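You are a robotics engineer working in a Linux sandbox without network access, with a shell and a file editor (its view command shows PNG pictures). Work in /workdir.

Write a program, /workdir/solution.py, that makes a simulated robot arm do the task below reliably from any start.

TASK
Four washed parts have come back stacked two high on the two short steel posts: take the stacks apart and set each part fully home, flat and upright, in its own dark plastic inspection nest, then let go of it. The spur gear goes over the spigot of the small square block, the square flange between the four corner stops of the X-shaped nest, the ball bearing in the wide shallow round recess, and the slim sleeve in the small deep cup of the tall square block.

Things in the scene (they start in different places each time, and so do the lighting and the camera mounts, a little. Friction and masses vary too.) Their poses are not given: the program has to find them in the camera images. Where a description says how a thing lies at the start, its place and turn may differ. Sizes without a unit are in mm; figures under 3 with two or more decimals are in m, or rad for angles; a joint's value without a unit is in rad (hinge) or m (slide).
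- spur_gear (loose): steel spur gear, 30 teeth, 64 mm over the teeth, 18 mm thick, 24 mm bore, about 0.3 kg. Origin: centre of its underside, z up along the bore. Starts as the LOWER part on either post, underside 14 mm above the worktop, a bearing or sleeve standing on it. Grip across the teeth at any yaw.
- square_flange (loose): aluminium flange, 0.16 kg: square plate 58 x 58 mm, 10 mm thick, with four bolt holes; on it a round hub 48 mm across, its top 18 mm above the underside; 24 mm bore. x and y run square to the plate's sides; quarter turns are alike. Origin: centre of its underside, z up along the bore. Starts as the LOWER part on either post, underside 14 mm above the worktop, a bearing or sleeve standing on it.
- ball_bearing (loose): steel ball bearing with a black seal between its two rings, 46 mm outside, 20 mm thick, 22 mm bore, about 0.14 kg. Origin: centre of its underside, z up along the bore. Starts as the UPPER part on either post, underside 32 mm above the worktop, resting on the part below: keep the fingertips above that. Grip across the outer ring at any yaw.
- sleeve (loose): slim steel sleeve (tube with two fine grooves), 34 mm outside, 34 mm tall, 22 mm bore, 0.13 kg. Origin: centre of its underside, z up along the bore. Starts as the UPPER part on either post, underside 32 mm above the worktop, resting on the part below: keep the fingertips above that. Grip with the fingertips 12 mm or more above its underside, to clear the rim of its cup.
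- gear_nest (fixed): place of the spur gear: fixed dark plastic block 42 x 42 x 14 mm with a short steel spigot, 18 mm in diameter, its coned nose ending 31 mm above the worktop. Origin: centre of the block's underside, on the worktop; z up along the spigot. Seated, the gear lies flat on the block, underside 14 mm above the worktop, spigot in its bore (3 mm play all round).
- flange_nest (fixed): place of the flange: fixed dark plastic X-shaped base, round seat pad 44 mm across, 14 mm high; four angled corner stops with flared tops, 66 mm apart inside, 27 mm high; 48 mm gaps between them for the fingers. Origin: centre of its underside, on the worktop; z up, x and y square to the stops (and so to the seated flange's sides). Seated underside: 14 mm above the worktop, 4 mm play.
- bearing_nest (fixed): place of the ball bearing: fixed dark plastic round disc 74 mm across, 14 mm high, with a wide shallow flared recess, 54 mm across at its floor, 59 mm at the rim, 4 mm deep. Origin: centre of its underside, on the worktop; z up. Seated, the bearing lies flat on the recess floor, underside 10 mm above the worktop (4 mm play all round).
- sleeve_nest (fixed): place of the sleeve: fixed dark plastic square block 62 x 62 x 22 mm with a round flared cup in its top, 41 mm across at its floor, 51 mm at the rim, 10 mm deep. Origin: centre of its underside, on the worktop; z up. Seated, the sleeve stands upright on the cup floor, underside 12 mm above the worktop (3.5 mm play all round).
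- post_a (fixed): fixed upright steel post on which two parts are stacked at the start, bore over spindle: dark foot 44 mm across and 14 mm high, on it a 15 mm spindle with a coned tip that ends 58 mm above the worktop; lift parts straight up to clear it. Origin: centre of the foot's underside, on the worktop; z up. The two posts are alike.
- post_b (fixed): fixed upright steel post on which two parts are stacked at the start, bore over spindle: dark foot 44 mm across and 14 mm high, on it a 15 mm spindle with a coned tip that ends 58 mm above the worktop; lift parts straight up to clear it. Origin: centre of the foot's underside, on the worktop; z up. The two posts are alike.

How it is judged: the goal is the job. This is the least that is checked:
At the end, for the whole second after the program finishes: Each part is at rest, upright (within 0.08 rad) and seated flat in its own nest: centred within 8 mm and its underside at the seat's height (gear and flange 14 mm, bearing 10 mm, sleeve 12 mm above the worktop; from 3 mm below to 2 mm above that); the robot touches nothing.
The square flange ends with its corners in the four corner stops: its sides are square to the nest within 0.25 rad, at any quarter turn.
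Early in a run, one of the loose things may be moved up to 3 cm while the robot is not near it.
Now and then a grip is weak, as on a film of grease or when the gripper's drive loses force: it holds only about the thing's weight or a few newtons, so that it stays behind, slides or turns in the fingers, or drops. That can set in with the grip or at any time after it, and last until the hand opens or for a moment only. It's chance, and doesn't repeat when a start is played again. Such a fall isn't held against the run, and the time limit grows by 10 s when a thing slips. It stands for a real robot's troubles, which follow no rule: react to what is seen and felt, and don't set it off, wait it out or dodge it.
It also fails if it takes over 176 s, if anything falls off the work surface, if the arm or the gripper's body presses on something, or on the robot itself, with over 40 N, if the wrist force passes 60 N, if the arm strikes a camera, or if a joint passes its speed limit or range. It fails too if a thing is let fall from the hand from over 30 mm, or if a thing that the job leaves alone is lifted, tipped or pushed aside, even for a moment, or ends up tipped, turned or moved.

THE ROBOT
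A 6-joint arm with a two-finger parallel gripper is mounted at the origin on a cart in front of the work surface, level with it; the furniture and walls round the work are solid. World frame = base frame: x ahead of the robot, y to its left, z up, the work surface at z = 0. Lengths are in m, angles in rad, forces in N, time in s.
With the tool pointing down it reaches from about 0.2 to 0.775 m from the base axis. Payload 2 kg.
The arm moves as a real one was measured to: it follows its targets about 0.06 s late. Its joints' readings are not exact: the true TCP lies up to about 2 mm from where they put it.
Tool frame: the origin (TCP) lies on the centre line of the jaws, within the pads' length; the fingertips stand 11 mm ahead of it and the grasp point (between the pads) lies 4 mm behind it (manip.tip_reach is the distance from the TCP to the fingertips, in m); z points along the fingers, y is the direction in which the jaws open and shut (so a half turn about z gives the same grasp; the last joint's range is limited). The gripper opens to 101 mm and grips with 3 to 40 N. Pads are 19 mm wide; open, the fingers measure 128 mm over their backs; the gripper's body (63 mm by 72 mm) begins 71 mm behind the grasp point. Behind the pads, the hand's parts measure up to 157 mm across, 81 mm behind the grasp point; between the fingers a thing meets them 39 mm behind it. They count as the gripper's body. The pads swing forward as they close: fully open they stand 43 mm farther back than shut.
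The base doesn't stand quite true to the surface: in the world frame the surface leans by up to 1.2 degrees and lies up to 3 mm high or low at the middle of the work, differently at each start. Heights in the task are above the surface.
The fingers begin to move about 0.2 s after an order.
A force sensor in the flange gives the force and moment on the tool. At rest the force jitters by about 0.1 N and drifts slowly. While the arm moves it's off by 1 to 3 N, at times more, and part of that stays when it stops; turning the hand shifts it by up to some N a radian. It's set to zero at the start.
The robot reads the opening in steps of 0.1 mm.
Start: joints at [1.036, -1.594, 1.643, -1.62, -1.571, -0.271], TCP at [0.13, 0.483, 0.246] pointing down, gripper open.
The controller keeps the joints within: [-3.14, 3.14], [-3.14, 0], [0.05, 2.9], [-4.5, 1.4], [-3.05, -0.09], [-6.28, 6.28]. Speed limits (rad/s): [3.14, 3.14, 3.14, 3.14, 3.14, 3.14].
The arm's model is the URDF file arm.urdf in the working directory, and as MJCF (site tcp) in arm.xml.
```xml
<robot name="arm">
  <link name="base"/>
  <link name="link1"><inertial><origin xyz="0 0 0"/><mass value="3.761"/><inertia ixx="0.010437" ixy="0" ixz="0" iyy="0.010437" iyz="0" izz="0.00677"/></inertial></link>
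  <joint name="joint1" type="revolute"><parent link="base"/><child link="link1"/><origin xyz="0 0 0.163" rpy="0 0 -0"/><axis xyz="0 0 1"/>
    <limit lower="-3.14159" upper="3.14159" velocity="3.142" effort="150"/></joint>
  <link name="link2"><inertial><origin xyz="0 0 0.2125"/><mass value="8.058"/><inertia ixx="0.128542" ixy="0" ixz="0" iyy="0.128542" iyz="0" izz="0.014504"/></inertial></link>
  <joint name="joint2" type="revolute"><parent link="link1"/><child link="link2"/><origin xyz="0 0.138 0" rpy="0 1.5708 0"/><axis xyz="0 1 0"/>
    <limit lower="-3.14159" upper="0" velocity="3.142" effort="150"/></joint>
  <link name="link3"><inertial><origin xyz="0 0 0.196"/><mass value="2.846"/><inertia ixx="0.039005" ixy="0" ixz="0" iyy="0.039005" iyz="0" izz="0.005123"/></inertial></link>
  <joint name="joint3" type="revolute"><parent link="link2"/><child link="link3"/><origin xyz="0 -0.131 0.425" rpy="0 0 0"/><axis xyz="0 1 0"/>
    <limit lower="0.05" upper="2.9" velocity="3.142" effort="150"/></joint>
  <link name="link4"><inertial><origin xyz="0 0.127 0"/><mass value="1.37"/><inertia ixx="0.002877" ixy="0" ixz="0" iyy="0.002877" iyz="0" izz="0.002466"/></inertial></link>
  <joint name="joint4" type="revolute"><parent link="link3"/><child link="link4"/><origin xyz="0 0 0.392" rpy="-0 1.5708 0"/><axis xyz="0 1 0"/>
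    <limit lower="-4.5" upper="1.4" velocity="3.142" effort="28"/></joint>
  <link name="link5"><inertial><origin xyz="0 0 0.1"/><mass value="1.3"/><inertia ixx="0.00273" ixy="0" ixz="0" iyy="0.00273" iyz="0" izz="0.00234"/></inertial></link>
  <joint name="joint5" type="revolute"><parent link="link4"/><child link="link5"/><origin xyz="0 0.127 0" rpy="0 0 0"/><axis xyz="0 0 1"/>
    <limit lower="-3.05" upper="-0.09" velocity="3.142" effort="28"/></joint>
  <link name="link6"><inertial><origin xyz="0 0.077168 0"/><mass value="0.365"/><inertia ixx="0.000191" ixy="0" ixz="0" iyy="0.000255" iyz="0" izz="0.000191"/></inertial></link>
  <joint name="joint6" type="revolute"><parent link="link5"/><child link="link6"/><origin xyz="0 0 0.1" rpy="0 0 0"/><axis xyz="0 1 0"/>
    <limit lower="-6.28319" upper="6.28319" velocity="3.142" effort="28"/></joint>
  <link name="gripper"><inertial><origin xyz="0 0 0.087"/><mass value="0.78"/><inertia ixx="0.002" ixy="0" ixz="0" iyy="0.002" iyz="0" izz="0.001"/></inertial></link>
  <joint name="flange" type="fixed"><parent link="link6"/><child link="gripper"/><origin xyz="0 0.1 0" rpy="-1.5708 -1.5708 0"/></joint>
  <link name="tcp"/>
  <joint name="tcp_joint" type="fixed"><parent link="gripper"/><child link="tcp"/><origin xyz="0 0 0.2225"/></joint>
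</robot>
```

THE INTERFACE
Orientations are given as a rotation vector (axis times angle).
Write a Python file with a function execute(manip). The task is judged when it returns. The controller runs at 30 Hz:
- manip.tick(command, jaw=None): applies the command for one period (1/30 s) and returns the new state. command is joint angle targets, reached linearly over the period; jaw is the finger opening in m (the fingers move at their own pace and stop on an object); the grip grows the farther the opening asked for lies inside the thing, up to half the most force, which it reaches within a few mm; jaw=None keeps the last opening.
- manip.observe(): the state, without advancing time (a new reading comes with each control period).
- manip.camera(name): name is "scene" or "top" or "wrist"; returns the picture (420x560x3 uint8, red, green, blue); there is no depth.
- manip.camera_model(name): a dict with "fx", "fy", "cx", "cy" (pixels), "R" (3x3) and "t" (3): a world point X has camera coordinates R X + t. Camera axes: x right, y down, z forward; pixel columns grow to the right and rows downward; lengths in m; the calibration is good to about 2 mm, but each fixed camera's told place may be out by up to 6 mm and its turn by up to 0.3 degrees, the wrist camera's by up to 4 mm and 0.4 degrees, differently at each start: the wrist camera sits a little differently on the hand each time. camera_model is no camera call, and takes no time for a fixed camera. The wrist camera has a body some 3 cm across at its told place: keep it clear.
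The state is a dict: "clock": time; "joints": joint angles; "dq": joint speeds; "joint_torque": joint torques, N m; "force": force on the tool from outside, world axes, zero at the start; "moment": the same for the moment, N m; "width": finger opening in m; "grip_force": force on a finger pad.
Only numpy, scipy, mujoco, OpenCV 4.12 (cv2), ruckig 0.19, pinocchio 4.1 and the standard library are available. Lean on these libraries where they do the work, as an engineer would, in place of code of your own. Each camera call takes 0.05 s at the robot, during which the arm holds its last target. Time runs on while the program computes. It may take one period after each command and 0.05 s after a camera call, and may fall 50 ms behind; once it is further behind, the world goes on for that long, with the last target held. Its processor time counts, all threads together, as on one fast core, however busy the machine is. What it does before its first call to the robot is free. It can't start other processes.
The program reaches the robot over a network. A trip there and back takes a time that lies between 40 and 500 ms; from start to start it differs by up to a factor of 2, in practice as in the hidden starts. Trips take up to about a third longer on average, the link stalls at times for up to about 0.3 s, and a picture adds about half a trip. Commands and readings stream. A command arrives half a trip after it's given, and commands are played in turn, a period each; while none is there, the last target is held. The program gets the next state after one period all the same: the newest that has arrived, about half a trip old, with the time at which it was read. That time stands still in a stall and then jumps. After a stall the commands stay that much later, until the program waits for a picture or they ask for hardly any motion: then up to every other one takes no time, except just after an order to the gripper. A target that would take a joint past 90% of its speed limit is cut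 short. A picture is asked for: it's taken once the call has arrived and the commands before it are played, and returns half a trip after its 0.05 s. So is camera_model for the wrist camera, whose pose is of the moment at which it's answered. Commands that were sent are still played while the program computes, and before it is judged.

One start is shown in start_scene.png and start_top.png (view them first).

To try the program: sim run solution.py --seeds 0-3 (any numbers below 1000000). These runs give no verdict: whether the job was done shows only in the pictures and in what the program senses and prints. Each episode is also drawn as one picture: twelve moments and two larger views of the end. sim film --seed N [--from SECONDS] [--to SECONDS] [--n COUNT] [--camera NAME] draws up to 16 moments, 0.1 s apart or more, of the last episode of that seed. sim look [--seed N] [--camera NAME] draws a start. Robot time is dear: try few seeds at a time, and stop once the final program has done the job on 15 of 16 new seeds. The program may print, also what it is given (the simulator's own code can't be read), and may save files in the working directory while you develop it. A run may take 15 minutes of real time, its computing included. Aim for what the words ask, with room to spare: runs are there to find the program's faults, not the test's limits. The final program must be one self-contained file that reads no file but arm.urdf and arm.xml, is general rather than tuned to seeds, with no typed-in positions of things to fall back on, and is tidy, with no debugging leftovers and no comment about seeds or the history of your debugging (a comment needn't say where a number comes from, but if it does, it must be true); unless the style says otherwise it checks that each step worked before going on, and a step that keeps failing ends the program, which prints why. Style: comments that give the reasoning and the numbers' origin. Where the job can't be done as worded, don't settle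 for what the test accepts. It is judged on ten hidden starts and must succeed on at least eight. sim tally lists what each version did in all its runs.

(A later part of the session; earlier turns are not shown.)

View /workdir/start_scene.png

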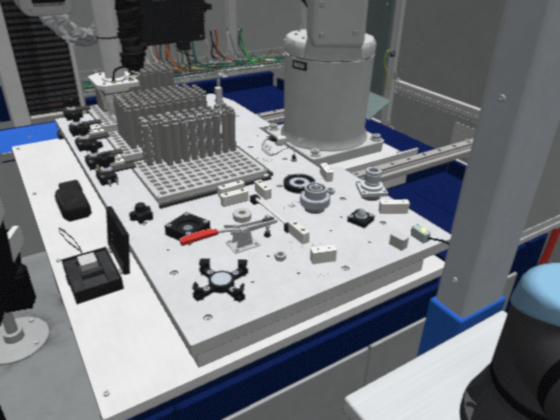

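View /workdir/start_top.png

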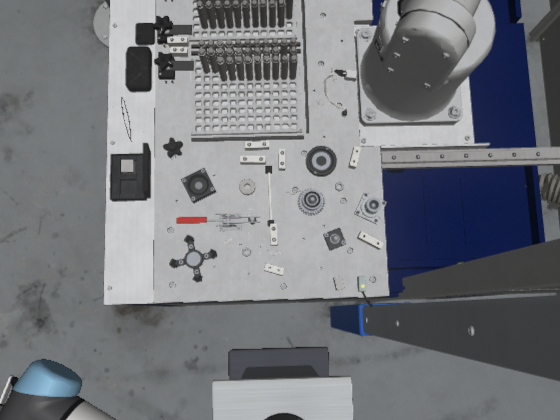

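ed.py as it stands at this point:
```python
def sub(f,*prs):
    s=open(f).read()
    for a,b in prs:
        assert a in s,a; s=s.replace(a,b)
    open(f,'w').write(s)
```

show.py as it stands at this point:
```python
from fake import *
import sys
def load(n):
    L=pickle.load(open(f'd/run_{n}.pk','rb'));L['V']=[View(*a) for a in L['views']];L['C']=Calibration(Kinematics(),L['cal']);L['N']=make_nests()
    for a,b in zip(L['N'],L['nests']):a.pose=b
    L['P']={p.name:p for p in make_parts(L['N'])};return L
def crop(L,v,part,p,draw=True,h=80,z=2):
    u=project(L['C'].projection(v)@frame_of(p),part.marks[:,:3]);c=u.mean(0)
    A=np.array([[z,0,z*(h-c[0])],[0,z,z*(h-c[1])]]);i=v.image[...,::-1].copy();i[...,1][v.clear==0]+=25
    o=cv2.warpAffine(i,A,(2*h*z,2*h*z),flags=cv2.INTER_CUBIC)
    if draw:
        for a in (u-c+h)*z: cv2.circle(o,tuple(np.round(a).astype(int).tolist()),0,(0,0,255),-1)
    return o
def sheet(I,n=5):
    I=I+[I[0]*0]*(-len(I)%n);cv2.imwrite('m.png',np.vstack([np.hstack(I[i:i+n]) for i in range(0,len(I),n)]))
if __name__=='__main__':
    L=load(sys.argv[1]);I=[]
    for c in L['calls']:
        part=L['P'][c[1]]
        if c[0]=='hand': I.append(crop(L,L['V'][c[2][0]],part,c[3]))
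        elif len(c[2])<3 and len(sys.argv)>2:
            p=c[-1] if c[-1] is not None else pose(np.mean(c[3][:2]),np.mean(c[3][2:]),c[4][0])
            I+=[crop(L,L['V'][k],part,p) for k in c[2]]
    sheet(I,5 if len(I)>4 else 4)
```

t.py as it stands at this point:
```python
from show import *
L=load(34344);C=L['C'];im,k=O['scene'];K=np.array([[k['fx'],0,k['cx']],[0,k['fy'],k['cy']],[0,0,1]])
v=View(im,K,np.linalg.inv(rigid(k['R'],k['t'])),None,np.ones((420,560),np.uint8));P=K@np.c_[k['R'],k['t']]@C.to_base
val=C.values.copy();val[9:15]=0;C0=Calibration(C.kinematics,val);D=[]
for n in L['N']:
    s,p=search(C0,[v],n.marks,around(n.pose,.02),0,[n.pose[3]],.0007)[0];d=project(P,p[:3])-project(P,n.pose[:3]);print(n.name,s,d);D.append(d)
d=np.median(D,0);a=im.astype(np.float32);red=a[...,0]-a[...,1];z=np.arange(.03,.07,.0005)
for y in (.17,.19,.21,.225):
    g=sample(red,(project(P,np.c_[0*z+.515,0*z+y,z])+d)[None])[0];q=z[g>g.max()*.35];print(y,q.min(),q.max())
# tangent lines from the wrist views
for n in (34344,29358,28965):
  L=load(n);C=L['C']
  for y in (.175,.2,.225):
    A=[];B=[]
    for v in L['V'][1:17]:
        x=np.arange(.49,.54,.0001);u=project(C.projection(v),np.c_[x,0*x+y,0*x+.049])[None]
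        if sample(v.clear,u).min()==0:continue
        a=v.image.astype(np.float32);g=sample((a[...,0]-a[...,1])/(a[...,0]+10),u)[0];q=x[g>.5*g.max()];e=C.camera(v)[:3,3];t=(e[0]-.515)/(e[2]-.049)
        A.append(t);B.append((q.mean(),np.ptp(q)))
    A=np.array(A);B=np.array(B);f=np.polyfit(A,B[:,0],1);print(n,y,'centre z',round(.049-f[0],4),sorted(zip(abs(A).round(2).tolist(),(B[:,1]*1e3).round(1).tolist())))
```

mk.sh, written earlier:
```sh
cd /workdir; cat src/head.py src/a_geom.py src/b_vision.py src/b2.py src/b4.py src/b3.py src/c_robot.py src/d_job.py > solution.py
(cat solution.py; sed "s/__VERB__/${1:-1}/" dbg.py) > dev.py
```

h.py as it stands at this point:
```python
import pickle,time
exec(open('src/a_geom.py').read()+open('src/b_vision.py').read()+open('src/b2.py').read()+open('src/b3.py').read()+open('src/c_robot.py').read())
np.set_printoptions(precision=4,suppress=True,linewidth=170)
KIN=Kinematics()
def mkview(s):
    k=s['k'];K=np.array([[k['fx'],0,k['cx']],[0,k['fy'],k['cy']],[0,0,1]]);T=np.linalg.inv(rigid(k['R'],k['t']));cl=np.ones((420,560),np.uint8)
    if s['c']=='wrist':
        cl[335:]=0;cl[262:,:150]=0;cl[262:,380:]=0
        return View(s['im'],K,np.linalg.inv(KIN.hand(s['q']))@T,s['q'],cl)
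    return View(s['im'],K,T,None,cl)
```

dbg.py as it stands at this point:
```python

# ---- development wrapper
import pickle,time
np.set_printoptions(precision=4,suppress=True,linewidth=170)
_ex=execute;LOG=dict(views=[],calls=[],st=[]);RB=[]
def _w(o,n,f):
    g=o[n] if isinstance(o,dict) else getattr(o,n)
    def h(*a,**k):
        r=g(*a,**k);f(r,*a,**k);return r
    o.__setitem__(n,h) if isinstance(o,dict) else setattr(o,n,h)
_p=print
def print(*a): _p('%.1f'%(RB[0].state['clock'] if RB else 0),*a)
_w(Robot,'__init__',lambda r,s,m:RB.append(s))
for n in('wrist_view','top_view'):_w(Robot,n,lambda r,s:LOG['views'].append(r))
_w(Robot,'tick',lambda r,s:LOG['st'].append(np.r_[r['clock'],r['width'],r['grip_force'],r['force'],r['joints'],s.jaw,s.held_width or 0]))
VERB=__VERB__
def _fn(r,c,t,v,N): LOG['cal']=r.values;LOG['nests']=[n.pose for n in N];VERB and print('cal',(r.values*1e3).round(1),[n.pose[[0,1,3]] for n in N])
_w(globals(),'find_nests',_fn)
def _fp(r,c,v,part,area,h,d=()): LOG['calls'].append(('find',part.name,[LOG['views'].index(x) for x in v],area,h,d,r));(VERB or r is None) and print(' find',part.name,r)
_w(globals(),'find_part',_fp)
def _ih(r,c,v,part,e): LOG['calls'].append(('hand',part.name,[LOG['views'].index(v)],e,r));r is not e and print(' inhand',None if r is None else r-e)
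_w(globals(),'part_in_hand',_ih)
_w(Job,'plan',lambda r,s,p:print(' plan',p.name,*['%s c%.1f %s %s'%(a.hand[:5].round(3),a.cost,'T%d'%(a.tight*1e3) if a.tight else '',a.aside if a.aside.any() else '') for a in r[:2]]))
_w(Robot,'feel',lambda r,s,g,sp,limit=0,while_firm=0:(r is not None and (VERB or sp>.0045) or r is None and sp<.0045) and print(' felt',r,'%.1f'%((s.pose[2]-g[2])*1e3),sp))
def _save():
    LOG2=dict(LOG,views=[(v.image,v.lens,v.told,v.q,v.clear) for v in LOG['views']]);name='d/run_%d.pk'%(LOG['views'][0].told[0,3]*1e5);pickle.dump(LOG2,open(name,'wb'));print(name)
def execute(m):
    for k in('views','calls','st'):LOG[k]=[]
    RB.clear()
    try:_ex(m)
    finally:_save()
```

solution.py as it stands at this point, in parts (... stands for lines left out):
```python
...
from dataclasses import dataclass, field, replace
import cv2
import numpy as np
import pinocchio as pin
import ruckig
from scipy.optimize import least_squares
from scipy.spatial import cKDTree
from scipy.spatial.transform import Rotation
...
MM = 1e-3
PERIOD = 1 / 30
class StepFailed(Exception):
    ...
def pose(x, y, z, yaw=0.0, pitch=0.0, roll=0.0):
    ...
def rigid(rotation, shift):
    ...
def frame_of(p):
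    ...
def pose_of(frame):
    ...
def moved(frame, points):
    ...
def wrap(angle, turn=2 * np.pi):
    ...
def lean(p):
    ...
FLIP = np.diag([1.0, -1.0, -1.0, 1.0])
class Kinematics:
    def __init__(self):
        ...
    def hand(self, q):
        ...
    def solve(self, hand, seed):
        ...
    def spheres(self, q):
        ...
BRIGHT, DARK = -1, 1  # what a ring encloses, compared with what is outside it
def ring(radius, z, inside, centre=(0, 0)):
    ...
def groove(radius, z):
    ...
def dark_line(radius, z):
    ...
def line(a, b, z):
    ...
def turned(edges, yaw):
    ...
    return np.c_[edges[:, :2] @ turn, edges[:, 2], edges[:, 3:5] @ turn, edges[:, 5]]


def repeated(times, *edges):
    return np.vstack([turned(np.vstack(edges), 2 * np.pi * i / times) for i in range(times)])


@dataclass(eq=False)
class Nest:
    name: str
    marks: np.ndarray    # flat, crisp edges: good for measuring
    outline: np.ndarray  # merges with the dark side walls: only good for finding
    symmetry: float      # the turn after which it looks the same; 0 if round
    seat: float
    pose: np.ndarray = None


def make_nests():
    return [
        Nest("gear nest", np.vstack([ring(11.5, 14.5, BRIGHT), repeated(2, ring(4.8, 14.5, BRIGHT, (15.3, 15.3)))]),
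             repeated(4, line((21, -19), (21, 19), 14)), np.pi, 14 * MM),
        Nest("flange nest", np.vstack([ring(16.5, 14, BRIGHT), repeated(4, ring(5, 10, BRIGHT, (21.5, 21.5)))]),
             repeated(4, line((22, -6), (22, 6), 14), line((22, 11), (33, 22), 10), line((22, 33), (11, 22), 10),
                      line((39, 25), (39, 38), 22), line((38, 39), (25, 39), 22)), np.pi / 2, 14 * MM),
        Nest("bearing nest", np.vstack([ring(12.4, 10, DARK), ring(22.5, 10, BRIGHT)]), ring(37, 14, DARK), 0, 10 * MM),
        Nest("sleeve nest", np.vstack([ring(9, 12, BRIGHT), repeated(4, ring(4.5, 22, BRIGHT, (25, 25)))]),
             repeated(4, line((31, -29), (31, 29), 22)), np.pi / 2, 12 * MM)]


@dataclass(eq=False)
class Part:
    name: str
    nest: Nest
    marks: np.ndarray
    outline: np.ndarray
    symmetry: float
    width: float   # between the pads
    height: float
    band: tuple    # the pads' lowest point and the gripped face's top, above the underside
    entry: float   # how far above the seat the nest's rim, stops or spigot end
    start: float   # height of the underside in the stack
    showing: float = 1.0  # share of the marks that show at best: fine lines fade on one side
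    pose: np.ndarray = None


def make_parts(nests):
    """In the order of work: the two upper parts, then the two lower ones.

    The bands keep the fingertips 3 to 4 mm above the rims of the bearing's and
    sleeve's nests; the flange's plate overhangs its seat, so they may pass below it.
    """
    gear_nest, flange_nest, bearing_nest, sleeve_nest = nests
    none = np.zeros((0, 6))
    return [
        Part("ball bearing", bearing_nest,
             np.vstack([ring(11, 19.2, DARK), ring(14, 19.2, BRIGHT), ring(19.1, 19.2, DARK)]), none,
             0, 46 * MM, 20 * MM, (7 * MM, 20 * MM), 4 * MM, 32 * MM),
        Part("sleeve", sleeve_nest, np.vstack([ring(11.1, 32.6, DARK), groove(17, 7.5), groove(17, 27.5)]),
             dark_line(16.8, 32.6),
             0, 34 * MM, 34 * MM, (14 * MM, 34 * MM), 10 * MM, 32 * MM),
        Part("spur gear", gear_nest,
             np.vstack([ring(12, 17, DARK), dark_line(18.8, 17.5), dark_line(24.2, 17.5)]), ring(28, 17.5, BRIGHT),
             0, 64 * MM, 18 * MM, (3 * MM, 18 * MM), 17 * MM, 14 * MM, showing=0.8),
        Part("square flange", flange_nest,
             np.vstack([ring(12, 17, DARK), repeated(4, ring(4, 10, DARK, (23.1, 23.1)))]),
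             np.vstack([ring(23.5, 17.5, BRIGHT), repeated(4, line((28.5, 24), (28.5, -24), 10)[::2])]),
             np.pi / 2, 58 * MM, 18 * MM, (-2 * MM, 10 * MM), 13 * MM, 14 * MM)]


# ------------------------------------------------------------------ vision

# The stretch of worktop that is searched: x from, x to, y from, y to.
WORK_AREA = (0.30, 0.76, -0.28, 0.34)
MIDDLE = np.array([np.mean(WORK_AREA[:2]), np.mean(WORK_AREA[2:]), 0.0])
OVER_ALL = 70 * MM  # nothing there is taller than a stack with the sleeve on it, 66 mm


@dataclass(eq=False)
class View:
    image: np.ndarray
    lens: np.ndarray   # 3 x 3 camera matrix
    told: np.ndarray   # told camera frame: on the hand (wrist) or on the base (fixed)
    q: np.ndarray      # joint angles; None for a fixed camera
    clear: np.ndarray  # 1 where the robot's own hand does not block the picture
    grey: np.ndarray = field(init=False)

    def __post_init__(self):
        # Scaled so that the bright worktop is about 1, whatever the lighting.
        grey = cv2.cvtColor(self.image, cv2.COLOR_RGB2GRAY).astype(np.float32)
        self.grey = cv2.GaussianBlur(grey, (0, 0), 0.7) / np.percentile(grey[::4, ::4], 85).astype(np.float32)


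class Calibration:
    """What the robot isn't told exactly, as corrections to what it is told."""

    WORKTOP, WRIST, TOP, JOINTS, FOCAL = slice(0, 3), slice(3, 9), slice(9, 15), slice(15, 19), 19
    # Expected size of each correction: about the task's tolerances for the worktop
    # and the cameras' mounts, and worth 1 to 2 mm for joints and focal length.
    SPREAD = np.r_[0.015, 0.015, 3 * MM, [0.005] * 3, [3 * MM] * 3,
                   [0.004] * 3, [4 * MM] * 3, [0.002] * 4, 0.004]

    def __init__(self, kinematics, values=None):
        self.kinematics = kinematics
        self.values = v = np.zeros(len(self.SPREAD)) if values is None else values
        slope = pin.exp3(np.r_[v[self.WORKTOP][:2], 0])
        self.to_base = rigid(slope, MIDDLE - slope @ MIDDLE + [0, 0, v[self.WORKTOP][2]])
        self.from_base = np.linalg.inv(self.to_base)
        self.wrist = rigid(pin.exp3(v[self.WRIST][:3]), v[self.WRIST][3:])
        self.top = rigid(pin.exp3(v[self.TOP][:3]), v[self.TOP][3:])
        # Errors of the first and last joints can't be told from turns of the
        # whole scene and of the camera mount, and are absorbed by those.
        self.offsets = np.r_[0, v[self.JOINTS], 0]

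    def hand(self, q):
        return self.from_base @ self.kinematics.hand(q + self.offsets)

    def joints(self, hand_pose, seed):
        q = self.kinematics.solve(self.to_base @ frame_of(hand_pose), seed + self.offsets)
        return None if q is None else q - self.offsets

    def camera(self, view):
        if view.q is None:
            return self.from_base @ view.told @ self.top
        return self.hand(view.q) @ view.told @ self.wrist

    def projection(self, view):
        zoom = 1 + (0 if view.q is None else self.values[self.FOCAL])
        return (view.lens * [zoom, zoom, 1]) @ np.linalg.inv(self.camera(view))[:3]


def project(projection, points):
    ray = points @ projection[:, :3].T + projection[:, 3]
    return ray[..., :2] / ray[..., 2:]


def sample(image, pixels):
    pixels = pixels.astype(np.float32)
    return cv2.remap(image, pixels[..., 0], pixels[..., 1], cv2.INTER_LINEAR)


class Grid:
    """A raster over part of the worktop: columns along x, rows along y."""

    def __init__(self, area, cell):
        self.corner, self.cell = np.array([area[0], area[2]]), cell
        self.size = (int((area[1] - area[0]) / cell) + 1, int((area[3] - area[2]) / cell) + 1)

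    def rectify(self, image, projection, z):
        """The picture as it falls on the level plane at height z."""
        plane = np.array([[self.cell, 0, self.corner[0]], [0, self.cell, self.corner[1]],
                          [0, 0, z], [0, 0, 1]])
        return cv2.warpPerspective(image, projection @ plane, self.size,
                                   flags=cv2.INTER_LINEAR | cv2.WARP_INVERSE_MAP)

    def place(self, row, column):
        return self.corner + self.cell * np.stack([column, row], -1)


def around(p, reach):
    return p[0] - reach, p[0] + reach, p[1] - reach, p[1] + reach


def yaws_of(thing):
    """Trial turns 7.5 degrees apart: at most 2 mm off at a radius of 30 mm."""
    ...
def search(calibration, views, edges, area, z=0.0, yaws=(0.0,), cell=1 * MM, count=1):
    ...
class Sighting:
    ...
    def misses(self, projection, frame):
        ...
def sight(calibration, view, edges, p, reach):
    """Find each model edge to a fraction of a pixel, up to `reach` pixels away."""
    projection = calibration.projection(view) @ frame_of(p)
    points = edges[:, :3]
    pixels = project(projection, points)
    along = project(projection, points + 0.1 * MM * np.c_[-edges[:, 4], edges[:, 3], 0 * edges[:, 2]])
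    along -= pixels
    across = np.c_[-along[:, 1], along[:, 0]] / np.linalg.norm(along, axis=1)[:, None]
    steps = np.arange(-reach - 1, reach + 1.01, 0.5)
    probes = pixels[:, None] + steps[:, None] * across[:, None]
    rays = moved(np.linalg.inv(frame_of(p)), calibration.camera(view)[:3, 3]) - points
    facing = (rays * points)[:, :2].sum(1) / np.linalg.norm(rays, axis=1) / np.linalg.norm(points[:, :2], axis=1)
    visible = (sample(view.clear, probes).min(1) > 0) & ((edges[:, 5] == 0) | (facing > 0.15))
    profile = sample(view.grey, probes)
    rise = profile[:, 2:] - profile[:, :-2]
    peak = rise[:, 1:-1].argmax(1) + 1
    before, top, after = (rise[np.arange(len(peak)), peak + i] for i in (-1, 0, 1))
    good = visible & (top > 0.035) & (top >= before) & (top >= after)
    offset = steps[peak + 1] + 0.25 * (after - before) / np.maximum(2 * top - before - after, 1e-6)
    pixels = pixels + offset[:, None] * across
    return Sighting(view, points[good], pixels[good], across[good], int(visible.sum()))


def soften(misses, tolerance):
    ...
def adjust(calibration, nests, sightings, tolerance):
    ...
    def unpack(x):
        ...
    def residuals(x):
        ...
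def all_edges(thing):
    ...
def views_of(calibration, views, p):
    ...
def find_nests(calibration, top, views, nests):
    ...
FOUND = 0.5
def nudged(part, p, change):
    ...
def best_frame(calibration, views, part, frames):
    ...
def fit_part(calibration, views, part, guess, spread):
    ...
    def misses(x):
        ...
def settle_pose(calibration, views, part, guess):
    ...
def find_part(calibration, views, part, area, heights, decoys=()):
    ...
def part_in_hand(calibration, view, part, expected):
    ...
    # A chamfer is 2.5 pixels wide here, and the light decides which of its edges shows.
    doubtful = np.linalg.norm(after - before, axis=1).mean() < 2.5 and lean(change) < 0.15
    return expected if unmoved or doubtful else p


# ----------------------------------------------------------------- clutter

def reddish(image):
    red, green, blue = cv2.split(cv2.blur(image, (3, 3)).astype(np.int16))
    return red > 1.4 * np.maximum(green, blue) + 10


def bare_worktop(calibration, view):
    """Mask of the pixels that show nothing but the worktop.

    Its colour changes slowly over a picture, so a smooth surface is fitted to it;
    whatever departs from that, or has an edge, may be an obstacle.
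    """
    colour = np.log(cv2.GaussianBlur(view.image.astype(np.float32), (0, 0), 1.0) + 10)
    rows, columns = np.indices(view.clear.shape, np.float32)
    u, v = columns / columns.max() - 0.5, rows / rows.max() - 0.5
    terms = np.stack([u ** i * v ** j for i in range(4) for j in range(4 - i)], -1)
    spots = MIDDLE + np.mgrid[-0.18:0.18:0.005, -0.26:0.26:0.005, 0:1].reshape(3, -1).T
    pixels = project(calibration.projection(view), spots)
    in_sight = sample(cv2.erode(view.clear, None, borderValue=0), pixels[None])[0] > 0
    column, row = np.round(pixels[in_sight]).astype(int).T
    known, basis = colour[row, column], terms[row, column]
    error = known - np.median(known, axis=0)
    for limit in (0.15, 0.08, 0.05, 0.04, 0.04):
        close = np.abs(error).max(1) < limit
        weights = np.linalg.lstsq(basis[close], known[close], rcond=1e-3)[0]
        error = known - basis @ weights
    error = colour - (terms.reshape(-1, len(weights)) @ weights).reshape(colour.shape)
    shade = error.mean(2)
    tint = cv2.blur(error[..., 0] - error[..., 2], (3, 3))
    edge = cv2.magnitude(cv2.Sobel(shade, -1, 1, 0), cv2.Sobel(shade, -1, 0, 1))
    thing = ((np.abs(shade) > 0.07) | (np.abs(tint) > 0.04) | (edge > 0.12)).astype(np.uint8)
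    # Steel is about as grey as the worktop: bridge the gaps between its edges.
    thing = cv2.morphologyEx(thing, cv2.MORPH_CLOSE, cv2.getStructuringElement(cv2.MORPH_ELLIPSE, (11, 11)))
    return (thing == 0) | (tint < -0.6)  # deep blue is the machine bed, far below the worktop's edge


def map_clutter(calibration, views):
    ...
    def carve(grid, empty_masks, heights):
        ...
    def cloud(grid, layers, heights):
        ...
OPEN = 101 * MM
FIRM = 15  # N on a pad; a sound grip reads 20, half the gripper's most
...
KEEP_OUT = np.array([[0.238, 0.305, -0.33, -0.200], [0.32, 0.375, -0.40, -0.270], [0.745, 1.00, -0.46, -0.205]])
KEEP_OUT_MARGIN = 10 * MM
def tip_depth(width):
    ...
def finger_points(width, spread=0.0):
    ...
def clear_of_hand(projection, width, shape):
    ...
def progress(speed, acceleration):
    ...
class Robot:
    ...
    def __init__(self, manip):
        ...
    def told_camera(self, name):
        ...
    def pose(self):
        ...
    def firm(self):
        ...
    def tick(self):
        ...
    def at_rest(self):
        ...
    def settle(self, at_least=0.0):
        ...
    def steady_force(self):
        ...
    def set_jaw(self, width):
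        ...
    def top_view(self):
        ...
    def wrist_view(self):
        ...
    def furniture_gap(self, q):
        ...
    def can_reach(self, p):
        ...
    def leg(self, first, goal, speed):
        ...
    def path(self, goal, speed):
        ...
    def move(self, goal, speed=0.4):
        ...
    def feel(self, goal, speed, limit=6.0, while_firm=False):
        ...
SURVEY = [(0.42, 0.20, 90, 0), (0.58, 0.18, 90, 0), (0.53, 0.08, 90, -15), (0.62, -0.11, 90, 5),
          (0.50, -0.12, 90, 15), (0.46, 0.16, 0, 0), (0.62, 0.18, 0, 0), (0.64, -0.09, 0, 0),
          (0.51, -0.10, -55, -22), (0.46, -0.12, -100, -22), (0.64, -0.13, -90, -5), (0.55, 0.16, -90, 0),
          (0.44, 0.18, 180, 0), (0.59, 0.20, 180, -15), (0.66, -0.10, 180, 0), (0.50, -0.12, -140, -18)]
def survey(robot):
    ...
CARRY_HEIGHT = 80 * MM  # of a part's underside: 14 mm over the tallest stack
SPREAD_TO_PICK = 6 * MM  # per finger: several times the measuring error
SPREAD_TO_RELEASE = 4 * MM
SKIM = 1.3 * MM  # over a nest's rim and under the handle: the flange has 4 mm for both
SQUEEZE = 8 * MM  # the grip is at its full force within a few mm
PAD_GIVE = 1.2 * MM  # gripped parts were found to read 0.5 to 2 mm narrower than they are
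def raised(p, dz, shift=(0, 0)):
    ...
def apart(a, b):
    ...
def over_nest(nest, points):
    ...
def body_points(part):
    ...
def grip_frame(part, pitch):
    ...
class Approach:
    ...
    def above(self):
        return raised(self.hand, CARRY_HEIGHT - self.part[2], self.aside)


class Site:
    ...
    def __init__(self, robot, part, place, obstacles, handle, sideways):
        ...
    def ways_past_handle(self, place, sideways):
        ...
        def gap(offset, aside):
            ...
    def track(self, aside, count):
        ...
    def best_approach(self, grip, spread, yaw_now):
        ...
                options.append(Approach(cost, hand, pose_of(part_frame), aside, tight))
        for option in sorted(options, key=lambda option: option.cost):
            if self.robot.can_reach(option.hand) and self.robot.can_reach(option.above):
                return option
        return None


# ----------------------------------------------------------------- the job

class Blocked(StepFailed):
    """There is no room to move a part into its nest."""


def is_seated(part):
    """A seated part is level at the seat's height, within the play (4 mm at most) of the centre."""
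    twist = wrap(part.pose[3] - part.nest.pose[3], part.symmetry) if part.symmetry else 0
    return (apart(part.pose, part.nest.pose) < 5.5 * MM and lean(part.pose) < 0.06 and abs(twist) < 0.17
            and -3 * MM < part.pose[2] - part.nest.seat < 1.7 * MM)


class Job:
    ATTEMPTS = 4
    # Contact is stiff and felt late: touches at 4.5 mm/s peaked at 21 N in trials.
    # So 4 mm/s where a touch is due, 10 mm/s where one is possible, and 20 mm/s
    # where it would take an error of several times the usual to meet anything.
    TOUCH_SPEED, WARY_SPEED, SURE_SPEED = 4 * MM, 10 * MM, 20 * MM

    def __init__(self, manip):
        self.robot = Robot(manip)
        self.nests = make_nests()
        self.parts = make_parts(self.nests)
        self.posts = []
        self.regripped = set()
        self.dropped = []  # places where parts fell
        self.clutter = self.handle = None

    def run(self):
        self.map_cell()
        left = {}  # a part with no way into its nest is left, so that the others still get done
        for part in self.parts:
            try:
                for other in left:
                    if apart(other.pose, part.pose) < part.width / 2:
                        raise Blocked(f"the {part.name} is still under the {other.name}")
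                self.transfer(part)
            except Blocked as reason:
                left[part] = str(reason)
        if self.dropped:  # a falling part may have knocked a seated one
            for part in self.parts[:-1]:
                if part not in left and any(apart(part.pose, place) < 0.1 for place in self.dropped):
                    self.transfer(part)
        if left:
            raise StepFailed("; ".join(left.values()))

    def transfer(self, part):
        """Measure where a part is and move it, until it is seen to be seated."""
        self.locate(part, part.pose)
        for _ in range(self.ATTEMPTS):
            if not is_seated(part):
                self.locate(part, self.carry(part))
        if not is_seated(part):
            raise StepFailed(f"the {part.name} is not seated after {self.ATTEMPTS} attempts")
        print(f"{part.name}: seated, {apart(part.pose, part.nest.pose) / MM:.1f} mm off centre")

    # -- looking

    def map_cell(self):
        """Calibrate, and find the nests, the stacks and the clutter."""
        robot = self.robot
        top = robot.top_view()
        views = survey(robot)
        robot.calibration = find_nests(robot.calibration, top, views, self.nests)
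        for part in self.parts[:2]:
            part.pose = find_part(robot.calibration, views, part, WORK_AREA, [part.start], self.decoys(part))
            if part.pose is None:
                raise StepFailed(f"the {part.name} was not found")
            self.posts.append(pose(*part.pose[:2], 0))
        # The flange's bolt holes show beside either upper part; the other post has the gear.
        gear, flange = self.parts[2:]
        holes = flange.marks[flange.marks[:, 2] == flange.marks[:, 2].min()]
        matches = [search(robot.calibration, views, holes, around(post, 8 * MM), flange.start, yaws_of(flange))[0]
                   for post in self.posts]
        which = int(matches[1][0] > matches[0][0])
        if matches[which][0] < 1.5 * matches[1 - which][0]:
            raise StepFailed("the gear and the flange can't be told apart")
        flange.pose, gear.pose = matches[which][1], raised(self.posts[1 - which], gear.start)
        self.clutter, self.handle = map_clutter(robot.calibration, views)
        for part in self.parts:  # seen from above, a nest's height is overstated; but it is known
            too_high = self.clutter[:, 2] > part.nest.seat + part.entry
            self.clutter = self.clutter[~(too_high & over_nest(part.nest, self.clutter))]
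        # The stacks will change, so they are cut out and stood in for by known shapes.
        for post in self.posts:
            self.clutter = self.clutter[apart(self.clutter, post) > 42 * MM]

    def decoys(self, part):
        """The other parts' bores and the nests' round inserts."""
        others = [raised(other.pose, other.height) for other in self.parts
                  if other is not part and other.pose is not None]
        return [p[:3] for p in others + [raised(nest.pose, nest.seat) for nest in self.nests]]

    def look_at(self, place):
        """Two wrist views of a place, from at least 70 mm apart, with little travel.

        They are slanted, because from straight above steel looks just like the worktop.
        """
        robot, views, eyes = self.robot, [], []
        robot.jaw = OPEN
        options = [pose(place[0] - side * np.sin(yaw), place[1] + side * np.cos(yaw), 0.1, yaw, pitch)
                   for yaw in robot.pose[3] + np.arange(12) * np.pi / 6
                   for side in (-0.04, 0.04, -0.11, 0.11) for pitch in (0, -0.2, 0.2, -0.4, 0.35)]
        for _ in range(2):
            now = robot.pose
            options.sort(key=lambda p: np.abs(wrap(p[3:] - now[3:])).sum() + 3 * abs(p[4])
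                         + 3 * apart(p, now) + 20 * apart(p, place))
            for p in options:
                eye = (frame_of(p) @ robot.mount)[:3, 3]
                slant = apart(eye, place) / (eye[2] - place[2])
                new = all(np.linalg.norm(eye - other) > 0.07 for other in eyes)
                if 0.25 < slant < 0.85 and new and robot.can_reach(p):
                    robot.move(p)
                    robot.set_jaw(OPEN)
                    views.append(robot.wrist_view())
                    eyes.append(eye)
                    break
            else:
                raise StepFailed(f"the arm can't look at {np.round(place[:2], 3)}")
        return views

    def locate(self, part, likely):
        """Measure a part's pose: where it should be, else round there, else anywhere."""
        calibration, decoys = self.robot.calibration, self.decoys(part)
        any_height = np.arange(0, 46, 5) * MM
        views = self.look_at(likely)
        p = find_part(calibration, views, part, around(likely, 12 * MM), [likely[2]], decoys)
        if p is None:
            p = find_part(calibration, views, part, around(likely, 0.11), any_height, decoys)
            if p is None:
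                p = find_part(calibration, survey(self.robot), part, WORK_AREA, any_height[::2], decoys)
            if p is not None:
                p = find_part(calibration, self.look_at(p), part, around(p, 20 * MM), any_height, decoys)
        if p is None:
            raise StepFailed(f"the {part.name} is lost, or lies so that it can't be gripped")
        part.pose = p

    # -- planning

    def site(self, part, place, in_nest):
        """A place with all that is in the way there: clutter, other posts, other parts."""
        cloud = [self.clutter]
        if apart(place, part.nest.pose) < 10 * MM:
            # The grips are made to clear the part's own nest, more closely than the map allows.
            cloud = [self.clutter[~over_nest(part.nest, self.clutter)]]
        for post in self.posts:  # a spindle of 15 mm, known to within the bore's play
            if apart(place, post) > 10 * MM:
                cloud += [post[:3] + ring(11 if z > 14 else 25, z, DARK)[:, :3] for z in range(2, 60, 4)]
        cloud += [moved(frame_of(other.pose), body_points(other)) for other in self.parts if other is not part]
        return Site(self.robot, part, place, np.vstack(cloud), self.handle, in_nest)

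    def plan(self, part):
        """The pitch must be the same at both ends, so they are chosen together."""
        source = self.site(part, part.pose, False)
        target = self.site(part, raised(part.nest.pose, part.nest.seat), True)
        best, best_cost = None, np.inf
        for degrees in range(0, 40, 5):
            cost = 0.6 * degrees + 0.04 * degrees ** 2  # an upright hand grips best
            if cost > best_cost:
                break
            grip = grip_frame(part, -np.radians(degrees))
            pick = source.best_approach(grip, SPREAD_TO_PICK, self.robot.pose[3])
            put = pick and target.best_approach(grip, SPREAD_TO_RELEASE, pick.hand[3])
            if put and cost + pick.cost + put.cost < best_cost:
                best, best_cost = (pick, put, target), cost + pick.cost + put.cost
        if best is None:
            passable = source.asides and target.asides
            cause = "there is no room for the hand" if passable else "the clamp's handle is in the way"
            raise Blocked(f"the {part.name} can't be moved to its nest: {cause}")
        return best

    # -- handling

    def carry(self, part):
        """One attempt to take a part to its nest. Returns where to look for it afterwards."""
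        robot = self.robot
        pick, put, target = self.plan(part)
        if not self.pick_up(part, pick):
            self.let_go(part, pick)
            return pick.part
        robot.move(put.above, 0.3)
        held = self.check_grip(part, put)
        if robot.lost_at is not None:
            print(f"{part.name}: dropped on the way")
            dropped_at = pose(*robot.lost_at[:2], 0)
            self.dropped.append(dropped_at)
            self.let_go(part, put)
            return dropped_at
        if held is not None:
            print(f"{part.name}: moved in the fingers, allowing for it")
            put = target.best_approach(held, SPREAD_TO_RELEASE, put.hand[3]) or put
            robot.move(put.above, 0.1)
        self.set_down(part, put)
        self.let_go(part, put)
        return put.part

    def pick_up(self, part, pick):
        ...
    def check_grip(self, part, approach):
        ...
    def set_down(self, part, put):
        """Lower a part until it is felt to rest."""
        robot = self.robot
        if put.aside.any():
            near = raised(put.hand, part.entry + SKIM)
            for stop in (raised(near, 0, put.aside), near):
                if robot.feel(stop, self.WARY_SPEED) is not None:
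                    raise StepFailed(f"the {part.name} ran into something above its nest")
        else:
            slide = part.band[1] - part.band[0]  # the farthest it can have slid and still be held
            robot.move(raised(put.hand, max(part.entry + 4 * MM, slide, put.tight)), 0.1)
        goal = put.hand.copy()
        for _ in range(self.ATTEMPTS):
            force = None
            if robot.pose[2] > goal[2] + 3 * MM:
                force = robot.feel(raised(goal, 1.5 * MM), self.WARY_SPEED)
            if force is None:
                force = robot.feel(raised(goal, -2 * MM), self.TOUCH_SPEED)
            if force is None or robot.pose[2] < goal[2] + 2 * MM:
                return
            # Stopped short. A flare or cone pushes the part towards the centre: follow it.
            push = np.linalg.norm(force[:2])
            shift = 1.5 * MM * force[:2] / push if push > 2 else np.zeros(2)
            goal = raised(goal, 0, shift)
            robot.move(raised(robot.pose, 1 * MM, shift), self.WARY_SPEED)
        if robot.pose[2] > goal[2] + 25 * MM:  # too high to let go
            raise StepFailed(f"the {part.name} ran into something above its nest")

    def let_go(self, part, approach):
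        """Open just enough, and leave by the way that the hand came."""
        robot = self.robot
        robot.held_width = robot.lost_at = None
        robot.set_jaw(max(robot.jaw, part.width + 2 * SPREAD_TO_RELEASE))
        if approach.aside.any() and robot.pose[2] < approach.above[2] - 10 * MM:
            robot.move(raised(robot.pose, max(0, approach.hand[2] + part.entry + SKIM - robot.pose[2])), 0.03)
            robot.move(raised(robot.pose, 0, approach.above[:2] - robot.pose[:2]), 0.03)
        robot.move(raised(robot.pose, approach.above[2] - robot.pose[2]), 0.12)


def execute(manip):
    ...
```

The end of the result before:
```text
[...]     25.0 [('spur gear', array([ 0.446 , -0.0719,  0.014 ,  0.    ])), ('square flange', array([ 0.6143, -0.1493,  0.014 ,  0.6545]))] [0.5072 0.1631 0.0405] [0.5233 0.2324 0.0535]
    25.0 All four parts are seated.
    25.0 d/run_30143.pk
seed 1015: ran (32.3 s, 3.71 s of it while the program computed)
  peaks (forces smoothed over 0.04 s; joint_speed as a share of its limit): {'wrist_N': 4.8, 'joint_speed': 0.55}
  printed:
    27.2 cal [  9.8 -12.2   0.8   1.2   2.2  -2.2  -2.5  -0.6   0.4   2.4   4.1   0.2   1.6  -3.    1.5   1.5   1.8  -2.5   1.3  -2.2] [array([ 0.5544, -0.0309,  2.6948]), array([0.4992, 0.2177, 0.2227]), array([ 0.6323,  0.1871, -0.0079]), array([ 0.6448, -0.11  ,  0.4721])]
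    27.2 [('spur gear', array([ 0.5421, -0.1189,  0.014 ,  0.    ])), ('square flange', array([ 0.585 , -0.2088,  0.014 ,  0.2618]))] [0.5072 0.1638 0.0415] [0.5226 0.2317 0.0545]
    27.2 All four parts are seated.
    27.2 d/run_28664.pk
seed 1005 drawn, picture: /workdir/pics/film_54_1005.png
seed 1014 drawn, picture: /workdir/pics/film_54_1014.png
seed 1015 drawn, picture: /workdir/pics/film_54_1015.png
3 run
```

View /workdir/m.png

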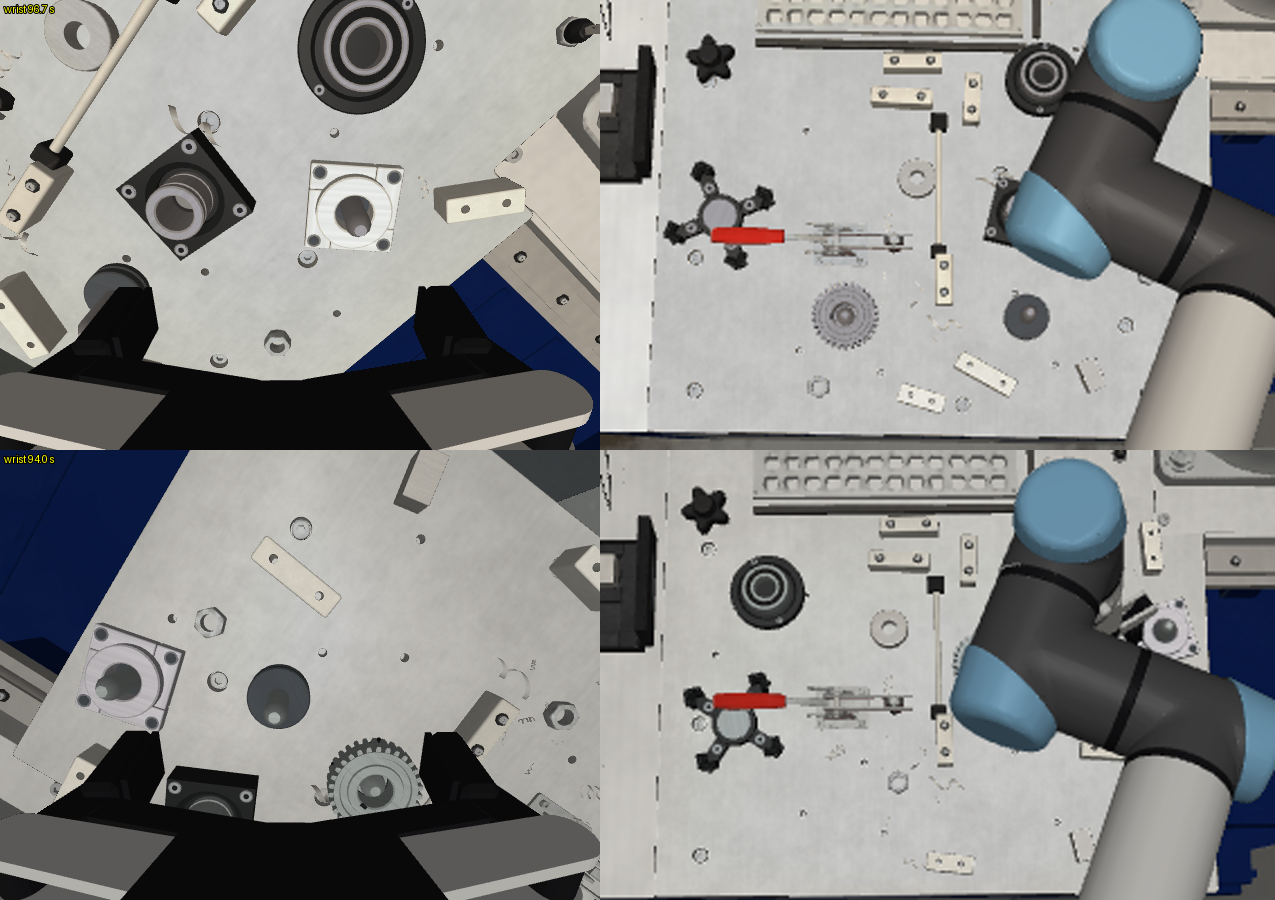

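```bash
cd /workdir; cp solution.py v1.py; python3 - <<'E'
from ed import sub
s=open('src/d_job.py').read()
i=s.index("@dataclass\nclass Approach");j=s.index("# ----------------------------------------------------------------- the job")
s=s[:i]+'''@dataclass
class Approach:
    """A way for the hand to reach, or leave, a part at a place."""
    cost: float
    hand: np.ndarray  # its pose there
    part: np.ndarray  # the part's pose there, turned to match the hand
    way: list         # corners (offsets from there) of the way out under the handle; none if straight up
    tight: float      # below this height over the place, something may be in the way

    @property
    def above(self):
        return raised(self.hand, CARRY_HEIGHT - self.part[2], self.way[-1][:2] if self.way else (0, 0))


def track(way, count):
    """Offsets along a way out, `count` for each stretch, up to 50 mm over the place."""
    corners = [np.zeros(3), *way]
    corners.append(np.r_[corners[-1][:2], 50 * MM])
    return np.vstack([np.linspace(a, b, count) for a, b in zip(corners, corners[1:])])


class Site:
    """A place where a part is picked up or set down, and the ways to get there."""

    def __init__(self, robot, part, place, obstacles, handle):
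        self.robot, self.part, self.place = robot, part, place
        self.obstacles = cKDTree(obstacles[apart(obstacles, place) < 0.13])
        self.handle = cKDTree(handle)
        self.body = moved(frame_of(place), body_points(part))
        self.turns = np.arange(0, 6.28, part.symmetry or np.pi / 12)
        self.grazing = False  # whether the part passes so close to the handle that it may touch
        self.ways = self.ways_past_handle()

    def gap(self, points):
        return self.handle.query(points, distance_upper_bound=10 * MM)[0].min()

    def gap_along(self, way, offset=(0, 0)):
        return self.gap(self.body + np.r_[offset, 0] + track(way, 12)[:, None])

    def way_under_handle(self, lift, heading):
        """The shortest way that lifts the part and draws it clear, as a list of one or none."""
        for length in np.array([8, 16, 25, 35, 50]) * MM:
            way = [np.r_[0, 0, lift], np.r_[0, 0, lift] + length * heading]
            if self.gap_along(way) > SKIM:
                return [way]
        return []

    def ways_past_handle(self):
        """Straight up if possible; else from a little off centre, as the play allows;
        or, in the part's nest, just over the rim and then sideways."""
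        if self.gap_along([]) > 3 * MM:
            return [[]]
        headings = turned(ring(5, 0, DARK), self.place[3])[:, 3:5]  # twelve, counted from the nest's sides
        away = max(headings, key=lambda heading: self.gap_along([], 3 * MM * heading))
        if self.gap_along([], 2 * MM * away) > 2 * MM:
            self.place = raised(self.place, 0, 2 * MM * away)
            return [[]]
        ways = []
        if apart(self.place, self.part.nest.pose) < 5 * MM:
            for heading in headings:
                ways += self.way_under_handle(self.part.entry + SKIM, np.r_[heading, 0])
        if not ways and self.gap_along([], 3 * MM * away) > 0.8 * MM:
            self.place, self.grazing = raised(self.place, 0, 2.7 * MM * away), True
            return [[]]
        return ways

    def best_approach(self, grip, spread, yaw_now):
        """The turn about the part's axis that leaves the fingers most room, or None."""
        fingers = finger_points(self.part.width, spread).reshape(-1, 3)
        options = []
        for turn in self.turns:
            part_frame = frame_of(self.place) @ frame_of(pose(0, 0, 0, turn))
            hand, points = pose_of(part_frame @ grip), moved(part_frame @ grip, fingers)
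            for way in self.ways if points[:, 2].min() > 1.5 * MM else []:
                offsets = track(way, 5)
                if abs(offsets[-1, :2] @ (part_frame @ grip)[:2, 1]) > spread - 1.5 * MM:
                    continue  # leaving that way, a finger would brush the seated part
                swept = points + offsets[:, None]
                if self.gap(swept) < 3 * MM:
                    continue
                gaps = self.obstacles.query(swept, distance_upper_bound=10 * MM)[0]
                # 13 mm is the step between the heights that are checked.
                tight = (offsets[gaps.min(1) < 4 * MM, 2] + 13 * MM).max(initial=50 * MM * self.grazing)
                # The map overstates obstacles, so nearness is a cost and not a ban.
                cost = 8 * (np.clip(1 - gaps.min(0) / (10 * MM), 0, 1) ** 3).sum()
                cost += 0.3 * abs(wrap(hand[3] - yaw_now)) + 100 * np.linalg.norm(offsets[-1, :2])
                options.append(Approach(cost, hand, pose_of(part_frame), way, tight))
        for option in sorted(options, key=lambda option: option.cost):
            if self.robot.can_reach(option.hand) and self.robot.can_reach(option.above):
                return option
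        return None


class Ramp(Site):
    """The flange leaning into its nest, from where a push sends it home.

    It is 18 mm tall, and between the corner stops and the clamp's handle there are
    only 14 mm. But with its leading edge on the seat pad and its underside on two
    stops it passes below the handle. `entrance` is the nest's frame, turned so that
    the flange goes in along x.
    """
    # The stops' flared tops are 13 mm above the pad and about 36 mm from the centre.
    # Leading edge 6 mm past the centre: a slope of 13 in 42. When the trailing edge
    # reaches the stops, the flange lies on the pad's far rim: 13 in 58.
    LEANING = pose(-21.7 * MM, 0, 22.6 * MM, 0, np.arctan2(13, 42))
    TIPPING = pose(-7.7 * MM, 0, 20.7 * MM, 0, np.arctan2(13, 58))
    # It is held by its raised end and at least this pitch, so that the fingertips stay above the stops.
    GRIP_SHIFT, LEAST_PITCH = pose(-17 * MM, 0, 1 * MM), 20
    # The pads' face, 9.5 mm from the TCP, goes from 5 mm behind the flange to 2 mm short of its seat.
    PUSH = (-64 * MM, -40.5 * MM)

    def __init__(self, robot, part, entrance, obstacles, handle):
        self.entrance = frame_of(entrance)
        super().__init__(robot, part, pose_of(self.entrance @ frame_of(self.LEANING)), obstacles, handle)
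        self.turns = [0.0]

    def push_poses(self):
        """Start and end of the push, with the shut fingertips 3 mm below the stops' tops."""
        return [pose_of(self.entrance @ frame_of(pose(x, 0, 24 * MM + tip_depth(0)))) for x in self.PUSH]

    def ways_past_handle(self):
        swept = [moved(self.entrance @ frame_of(p), body_points(self.part))
                 for p in np.linspace(self.LEANING, self.TIPPING, 8)]
        swept += [moved(frame_of(p), finger_points(0).reshape(-1, 3)) for p in self.push_poses()]
        if self.gap(np.vstack(swept)) < 1 * MM:
            return []
        return self.way_under_handle(SKIM, -frame_of(self.place)[:3, 0])


'''+s[j:]
i=s.index("    def site(self");j=s.index("    # -- handling")
s=s[:i]+'''    def site(self, part, place, kind=Site):
        """A place with all that is in the way there: clutter, other posts, other parts."""
        cloud = [self.clutter]
        if apart(place, part.nest.pose) < 10 * MM:
            # The grips are made to clear the part's own nest, more closely than the map allows.
            cloud = [self.clutter[~over_nest(part.nest, self.clutter)]]
        for post in self.posts:  # a spindle of 15 mm, known to within the bore's play
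            if apart(place, post) > 10 * MM:
                cloud += [post[:3] + ring(11 if z > 14 else 25, z, DARK)[:, :3] for z in range(2, 60, 4)]
        cloud += [moved(frame_of(other.pose), body_points(other)) for other in self.parts if other is not part]
        return kind(self.robot, part, place, np.vstack(cloud), self.handle)

    def plan(self, part):
        """The approaches at both ends, and the site at which the part is set down."""
        source = self.site(part, part.pose)
        source.ways = [way for way in source.ways if not way]  # parts are only lifted straight up
        seat = self.site(part, raised(part.nest.pose, part.nest.seat))
        best = self.match_grip(part, source, [seat], 0, pose(0, 0, 0))
        if best is None and part.symmetry:  # only the flange's nest makes a ramp
            ramps = [self.site(part, part.nest.pose + pose(0, 0, 0, turn), Ramp) for turn in seat.turns]
            best = self.match_grip(part, source, ramps, Ramp.LEAST_PITCH, Ramp.GRIP_SHIFT)
        if best is None:
            cause = "there is no room for the hand" if source.ways and seat.ways else "the clamp's handle is in the way"
            raise Blocked(f"the {part.name} can't be moved to its nest: {cause}")
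        return best

    def match_grip(self, part, source, targets, least_pitch, shift):
        """The grip's pitch must be the same at both ends, so they are chosen together."""
        best, best_cost = None, np.inf
        for degrees in range(least_pitch, 40, 5):
            cost = 0.6 * degrees + 0.04 * degrees ** 2  # an upright hand grips best
            if cost > best_cost:
                break
            grip = frame_of(shift) @ grip_frame(part, -np.radians(degrees))
            pick = source.best_approach(grip, SPREAD_TO_PICK, self.robot.pose[3])
            for target in targets if pick else []:
                put = target.best_approach(grip, SPREAD_TO_RELEASE, pick.hand[3])
                if put and cost + pick.cost + put.cost < best_cost:
                    best, best_cost = (pick, put, target), cost + pick.cost + put.cost
        return best

'''+s[j:]
open('src/d_job.py','w').write(s)
sub('src/d_job.py',('''        self.let_go(part, put)
        return put.part
''','''        self.let_go(part, put)
        if isinstance(target, Ramp):
            self.push_home(target)
        return raised(part.nest.pose, part.nest.seat)
'''),('''        if put.aside.any():
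            near = raised(put.hand, part.entry + SKIM)
            for stop in (raised(near, 0, put.aside), near):
                if robot.feel(stop, self.WARY_SPEED)''','''        if put.way:
            for corner in reversed(put.way):
                if robot.feel(put.hand + pose(*corner), self.WARY_SPEED)'''),
('''        if approach.aside.any() and robot.pose[2] < approach.above[2] - 10 * MM:
            robot.move(raised(robot.pose, max(0, approach.hand[2] + part.entry + SKIM - robot.pose[2])), 0.03)
            robot.move(raised(robot.pose, 0, approach.above[:2] - robot.pose[:2]), 0.03)
        robot.move(raised(robot.pose, approach.above[2] - robot.pose[2]), 0.12)
''','''        for corner in approach.way:
            if robot.pose[2] < approach.hand[2] + corner[2] + 1 * MM:  # else it never got that far in
                robot.move(approach.hand + pose(*corner), 0.04)
        robot.move(raised(robot.pose, approach.above[2] - robot.pose[2]), 0.12)

    def push_home(self, ramp):
        """Push the leaning flange with shut fingers until it drops between its stops."""
        robot = self.robot
        start, end = ramp.push_poses()
        robot.jaw = 0.0
        robot.move(raised(start, 55 * MM))
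        robot.set_jaw(0.0)
        robot.move(raised(start, 15 * MM), 0.08)
        if robot.feel(start, self.WARY_SPEED) is None:
            robot.feel(end, self.WARY_SPEED)
            robot.move(start, 0.05)
        robot.move(raised(start, 55 * MM), 0.12)
'''),("        return raised(self.hand, CARRY_HEIGHT - self.part[2], self","        dip = 30 * MM * np.sin(lean(self.part))  # of a leaning part's lower edge\n        return raised(self.hand, CARRY_HEIGHT + dip - self.part[2], self"))
s=open('src/b3.py').read();i=s.index("def reddish");j=s.index("def bare_worktop");red=s[i:j];open('src/b3.py','w').write(s[:i]+s[j:])
sub('src/b_vision.py',("@dataclass(eq=False)\nclass View",red.replace("image):\n",'image):\n    """Mask of the clamp\'s handle, the only red thing on the worktop."""\n')+"@dataclass(eq=False)\nclass View"),
("    grey: np.ndarray = field(init=False)\n","    grey: np.ndarray = field(init=False)\n    plain: np.ndarray = field(init=False)  # 1 where the clamp's handle doesn't block it either\n"),
("85).astype(np.float32)\n","85).astype(np.float32)\n        self.plain = self.clear * cv2.erode((~reddish(self.image)).astype(np.uint8), None)\n"),("sample(view.clear, probes)","sample(view.plain, probes)"))
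sub('dbg.py',("a.aside if a.aside.any() else ''","a.way or ''"))
E
sh mk.sh 1; cat > t.py <<'E'
from show import *
for n in (29554,30143,28664):
    L=load(n);j=Job(M());j.robot.top_view=lambda:L['V'][0];solution.survey=lambda r:L['V'][1:17];j.map_cell();t=time.time()
    a,b,s=j.plan(j.parts[3]);print(type(s).__name__,a.hand,b.hand,b.way,b.cost,b.tight,s.gap_along(b.way),time.time()-t,moved(frame_of(b.hand),finger_points(.058)[0,0,:3])[:,2])
E
python3 t.py && sim run dev.py --seeds 1015 | tail -12
```

```text
Ramp [ 0.5341 -0.1774  0.0168 -3.0107 -0.3491  0.    ] [ 0.4813  0.2598  0.0299 -1.0275 -0.0489  0.    ] [array([0.    , 0.    , 0.0013]), array([-0.004 ,  0.0065,  0.0037])] 1.978757115918004 0.0 0.0018504157310219851 0.5140020847320557 [0.0288 0.0293 0.0298]
Ramp [ 0.6267 -0.1398  0.0168 -2.4871 -0.3491  0.    ] [ 0.5734  0.217   0.0299  2.7607 -0.0489 -0.    ] [array([0.    , 0.    , 0.0013]), array([ 0.0071, -0.0028,  0.0037])] 2.2161071011417857 0.0 0.005076492297190782 0.419236421585083 [0.0288 0.0293 0.0298]
Ramp [ 0.5809 -0.1937  0.0168 -1.309  -0.3491  0.    ] [ 0.4912  0.2526  0.0299 -1.3481 -0.0489  0.    ] [array([0.    , 0.    , 0.0013]), array([-0.0053,  0.0233,  0.0087])] 2.67776628542694 0.0 0.0031041756337617864 0.448286771774292 [0.0288 0.0293 0.0298]
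    86.1  felt [-1.7719  1.2367  8.0362] 2.0 0.004
    89.6  find spur gear [ 0.5543 -0.0309  0.0134  0.     -0.      0.    ]
    89.6 spur gear: seated, 0.1 mm off centre
    92.5  find square flange [ 0.5851 -0.2088  0.0139  0.2622 -0.      0.    ]
    92.5  plan square flange [ 0.581 -0.194  0.017 -1.309 -0.349] c6.1   [ 0.491  0.253  0.03  -1.348 -0.049] c2.7  [array([0.    , 0.    , 0.0013]), array([-0.0053,  0.0233,  0.0087])]
    112.8  felt [-1.8343  0.6591  6.5122] 0.9 0.004
    125.7  find square flange [ 0.4991  0.2177  0.0135  0.2327 -0.      0.    ]
    125.7 square flange: seated, 0.1 mm off centre
    125.7 All four parts are seated.
    125.7 d/run_28664.pk
seed 1015 drawn, picture: /workdir/pics/film_55_1015.png
1 run
```

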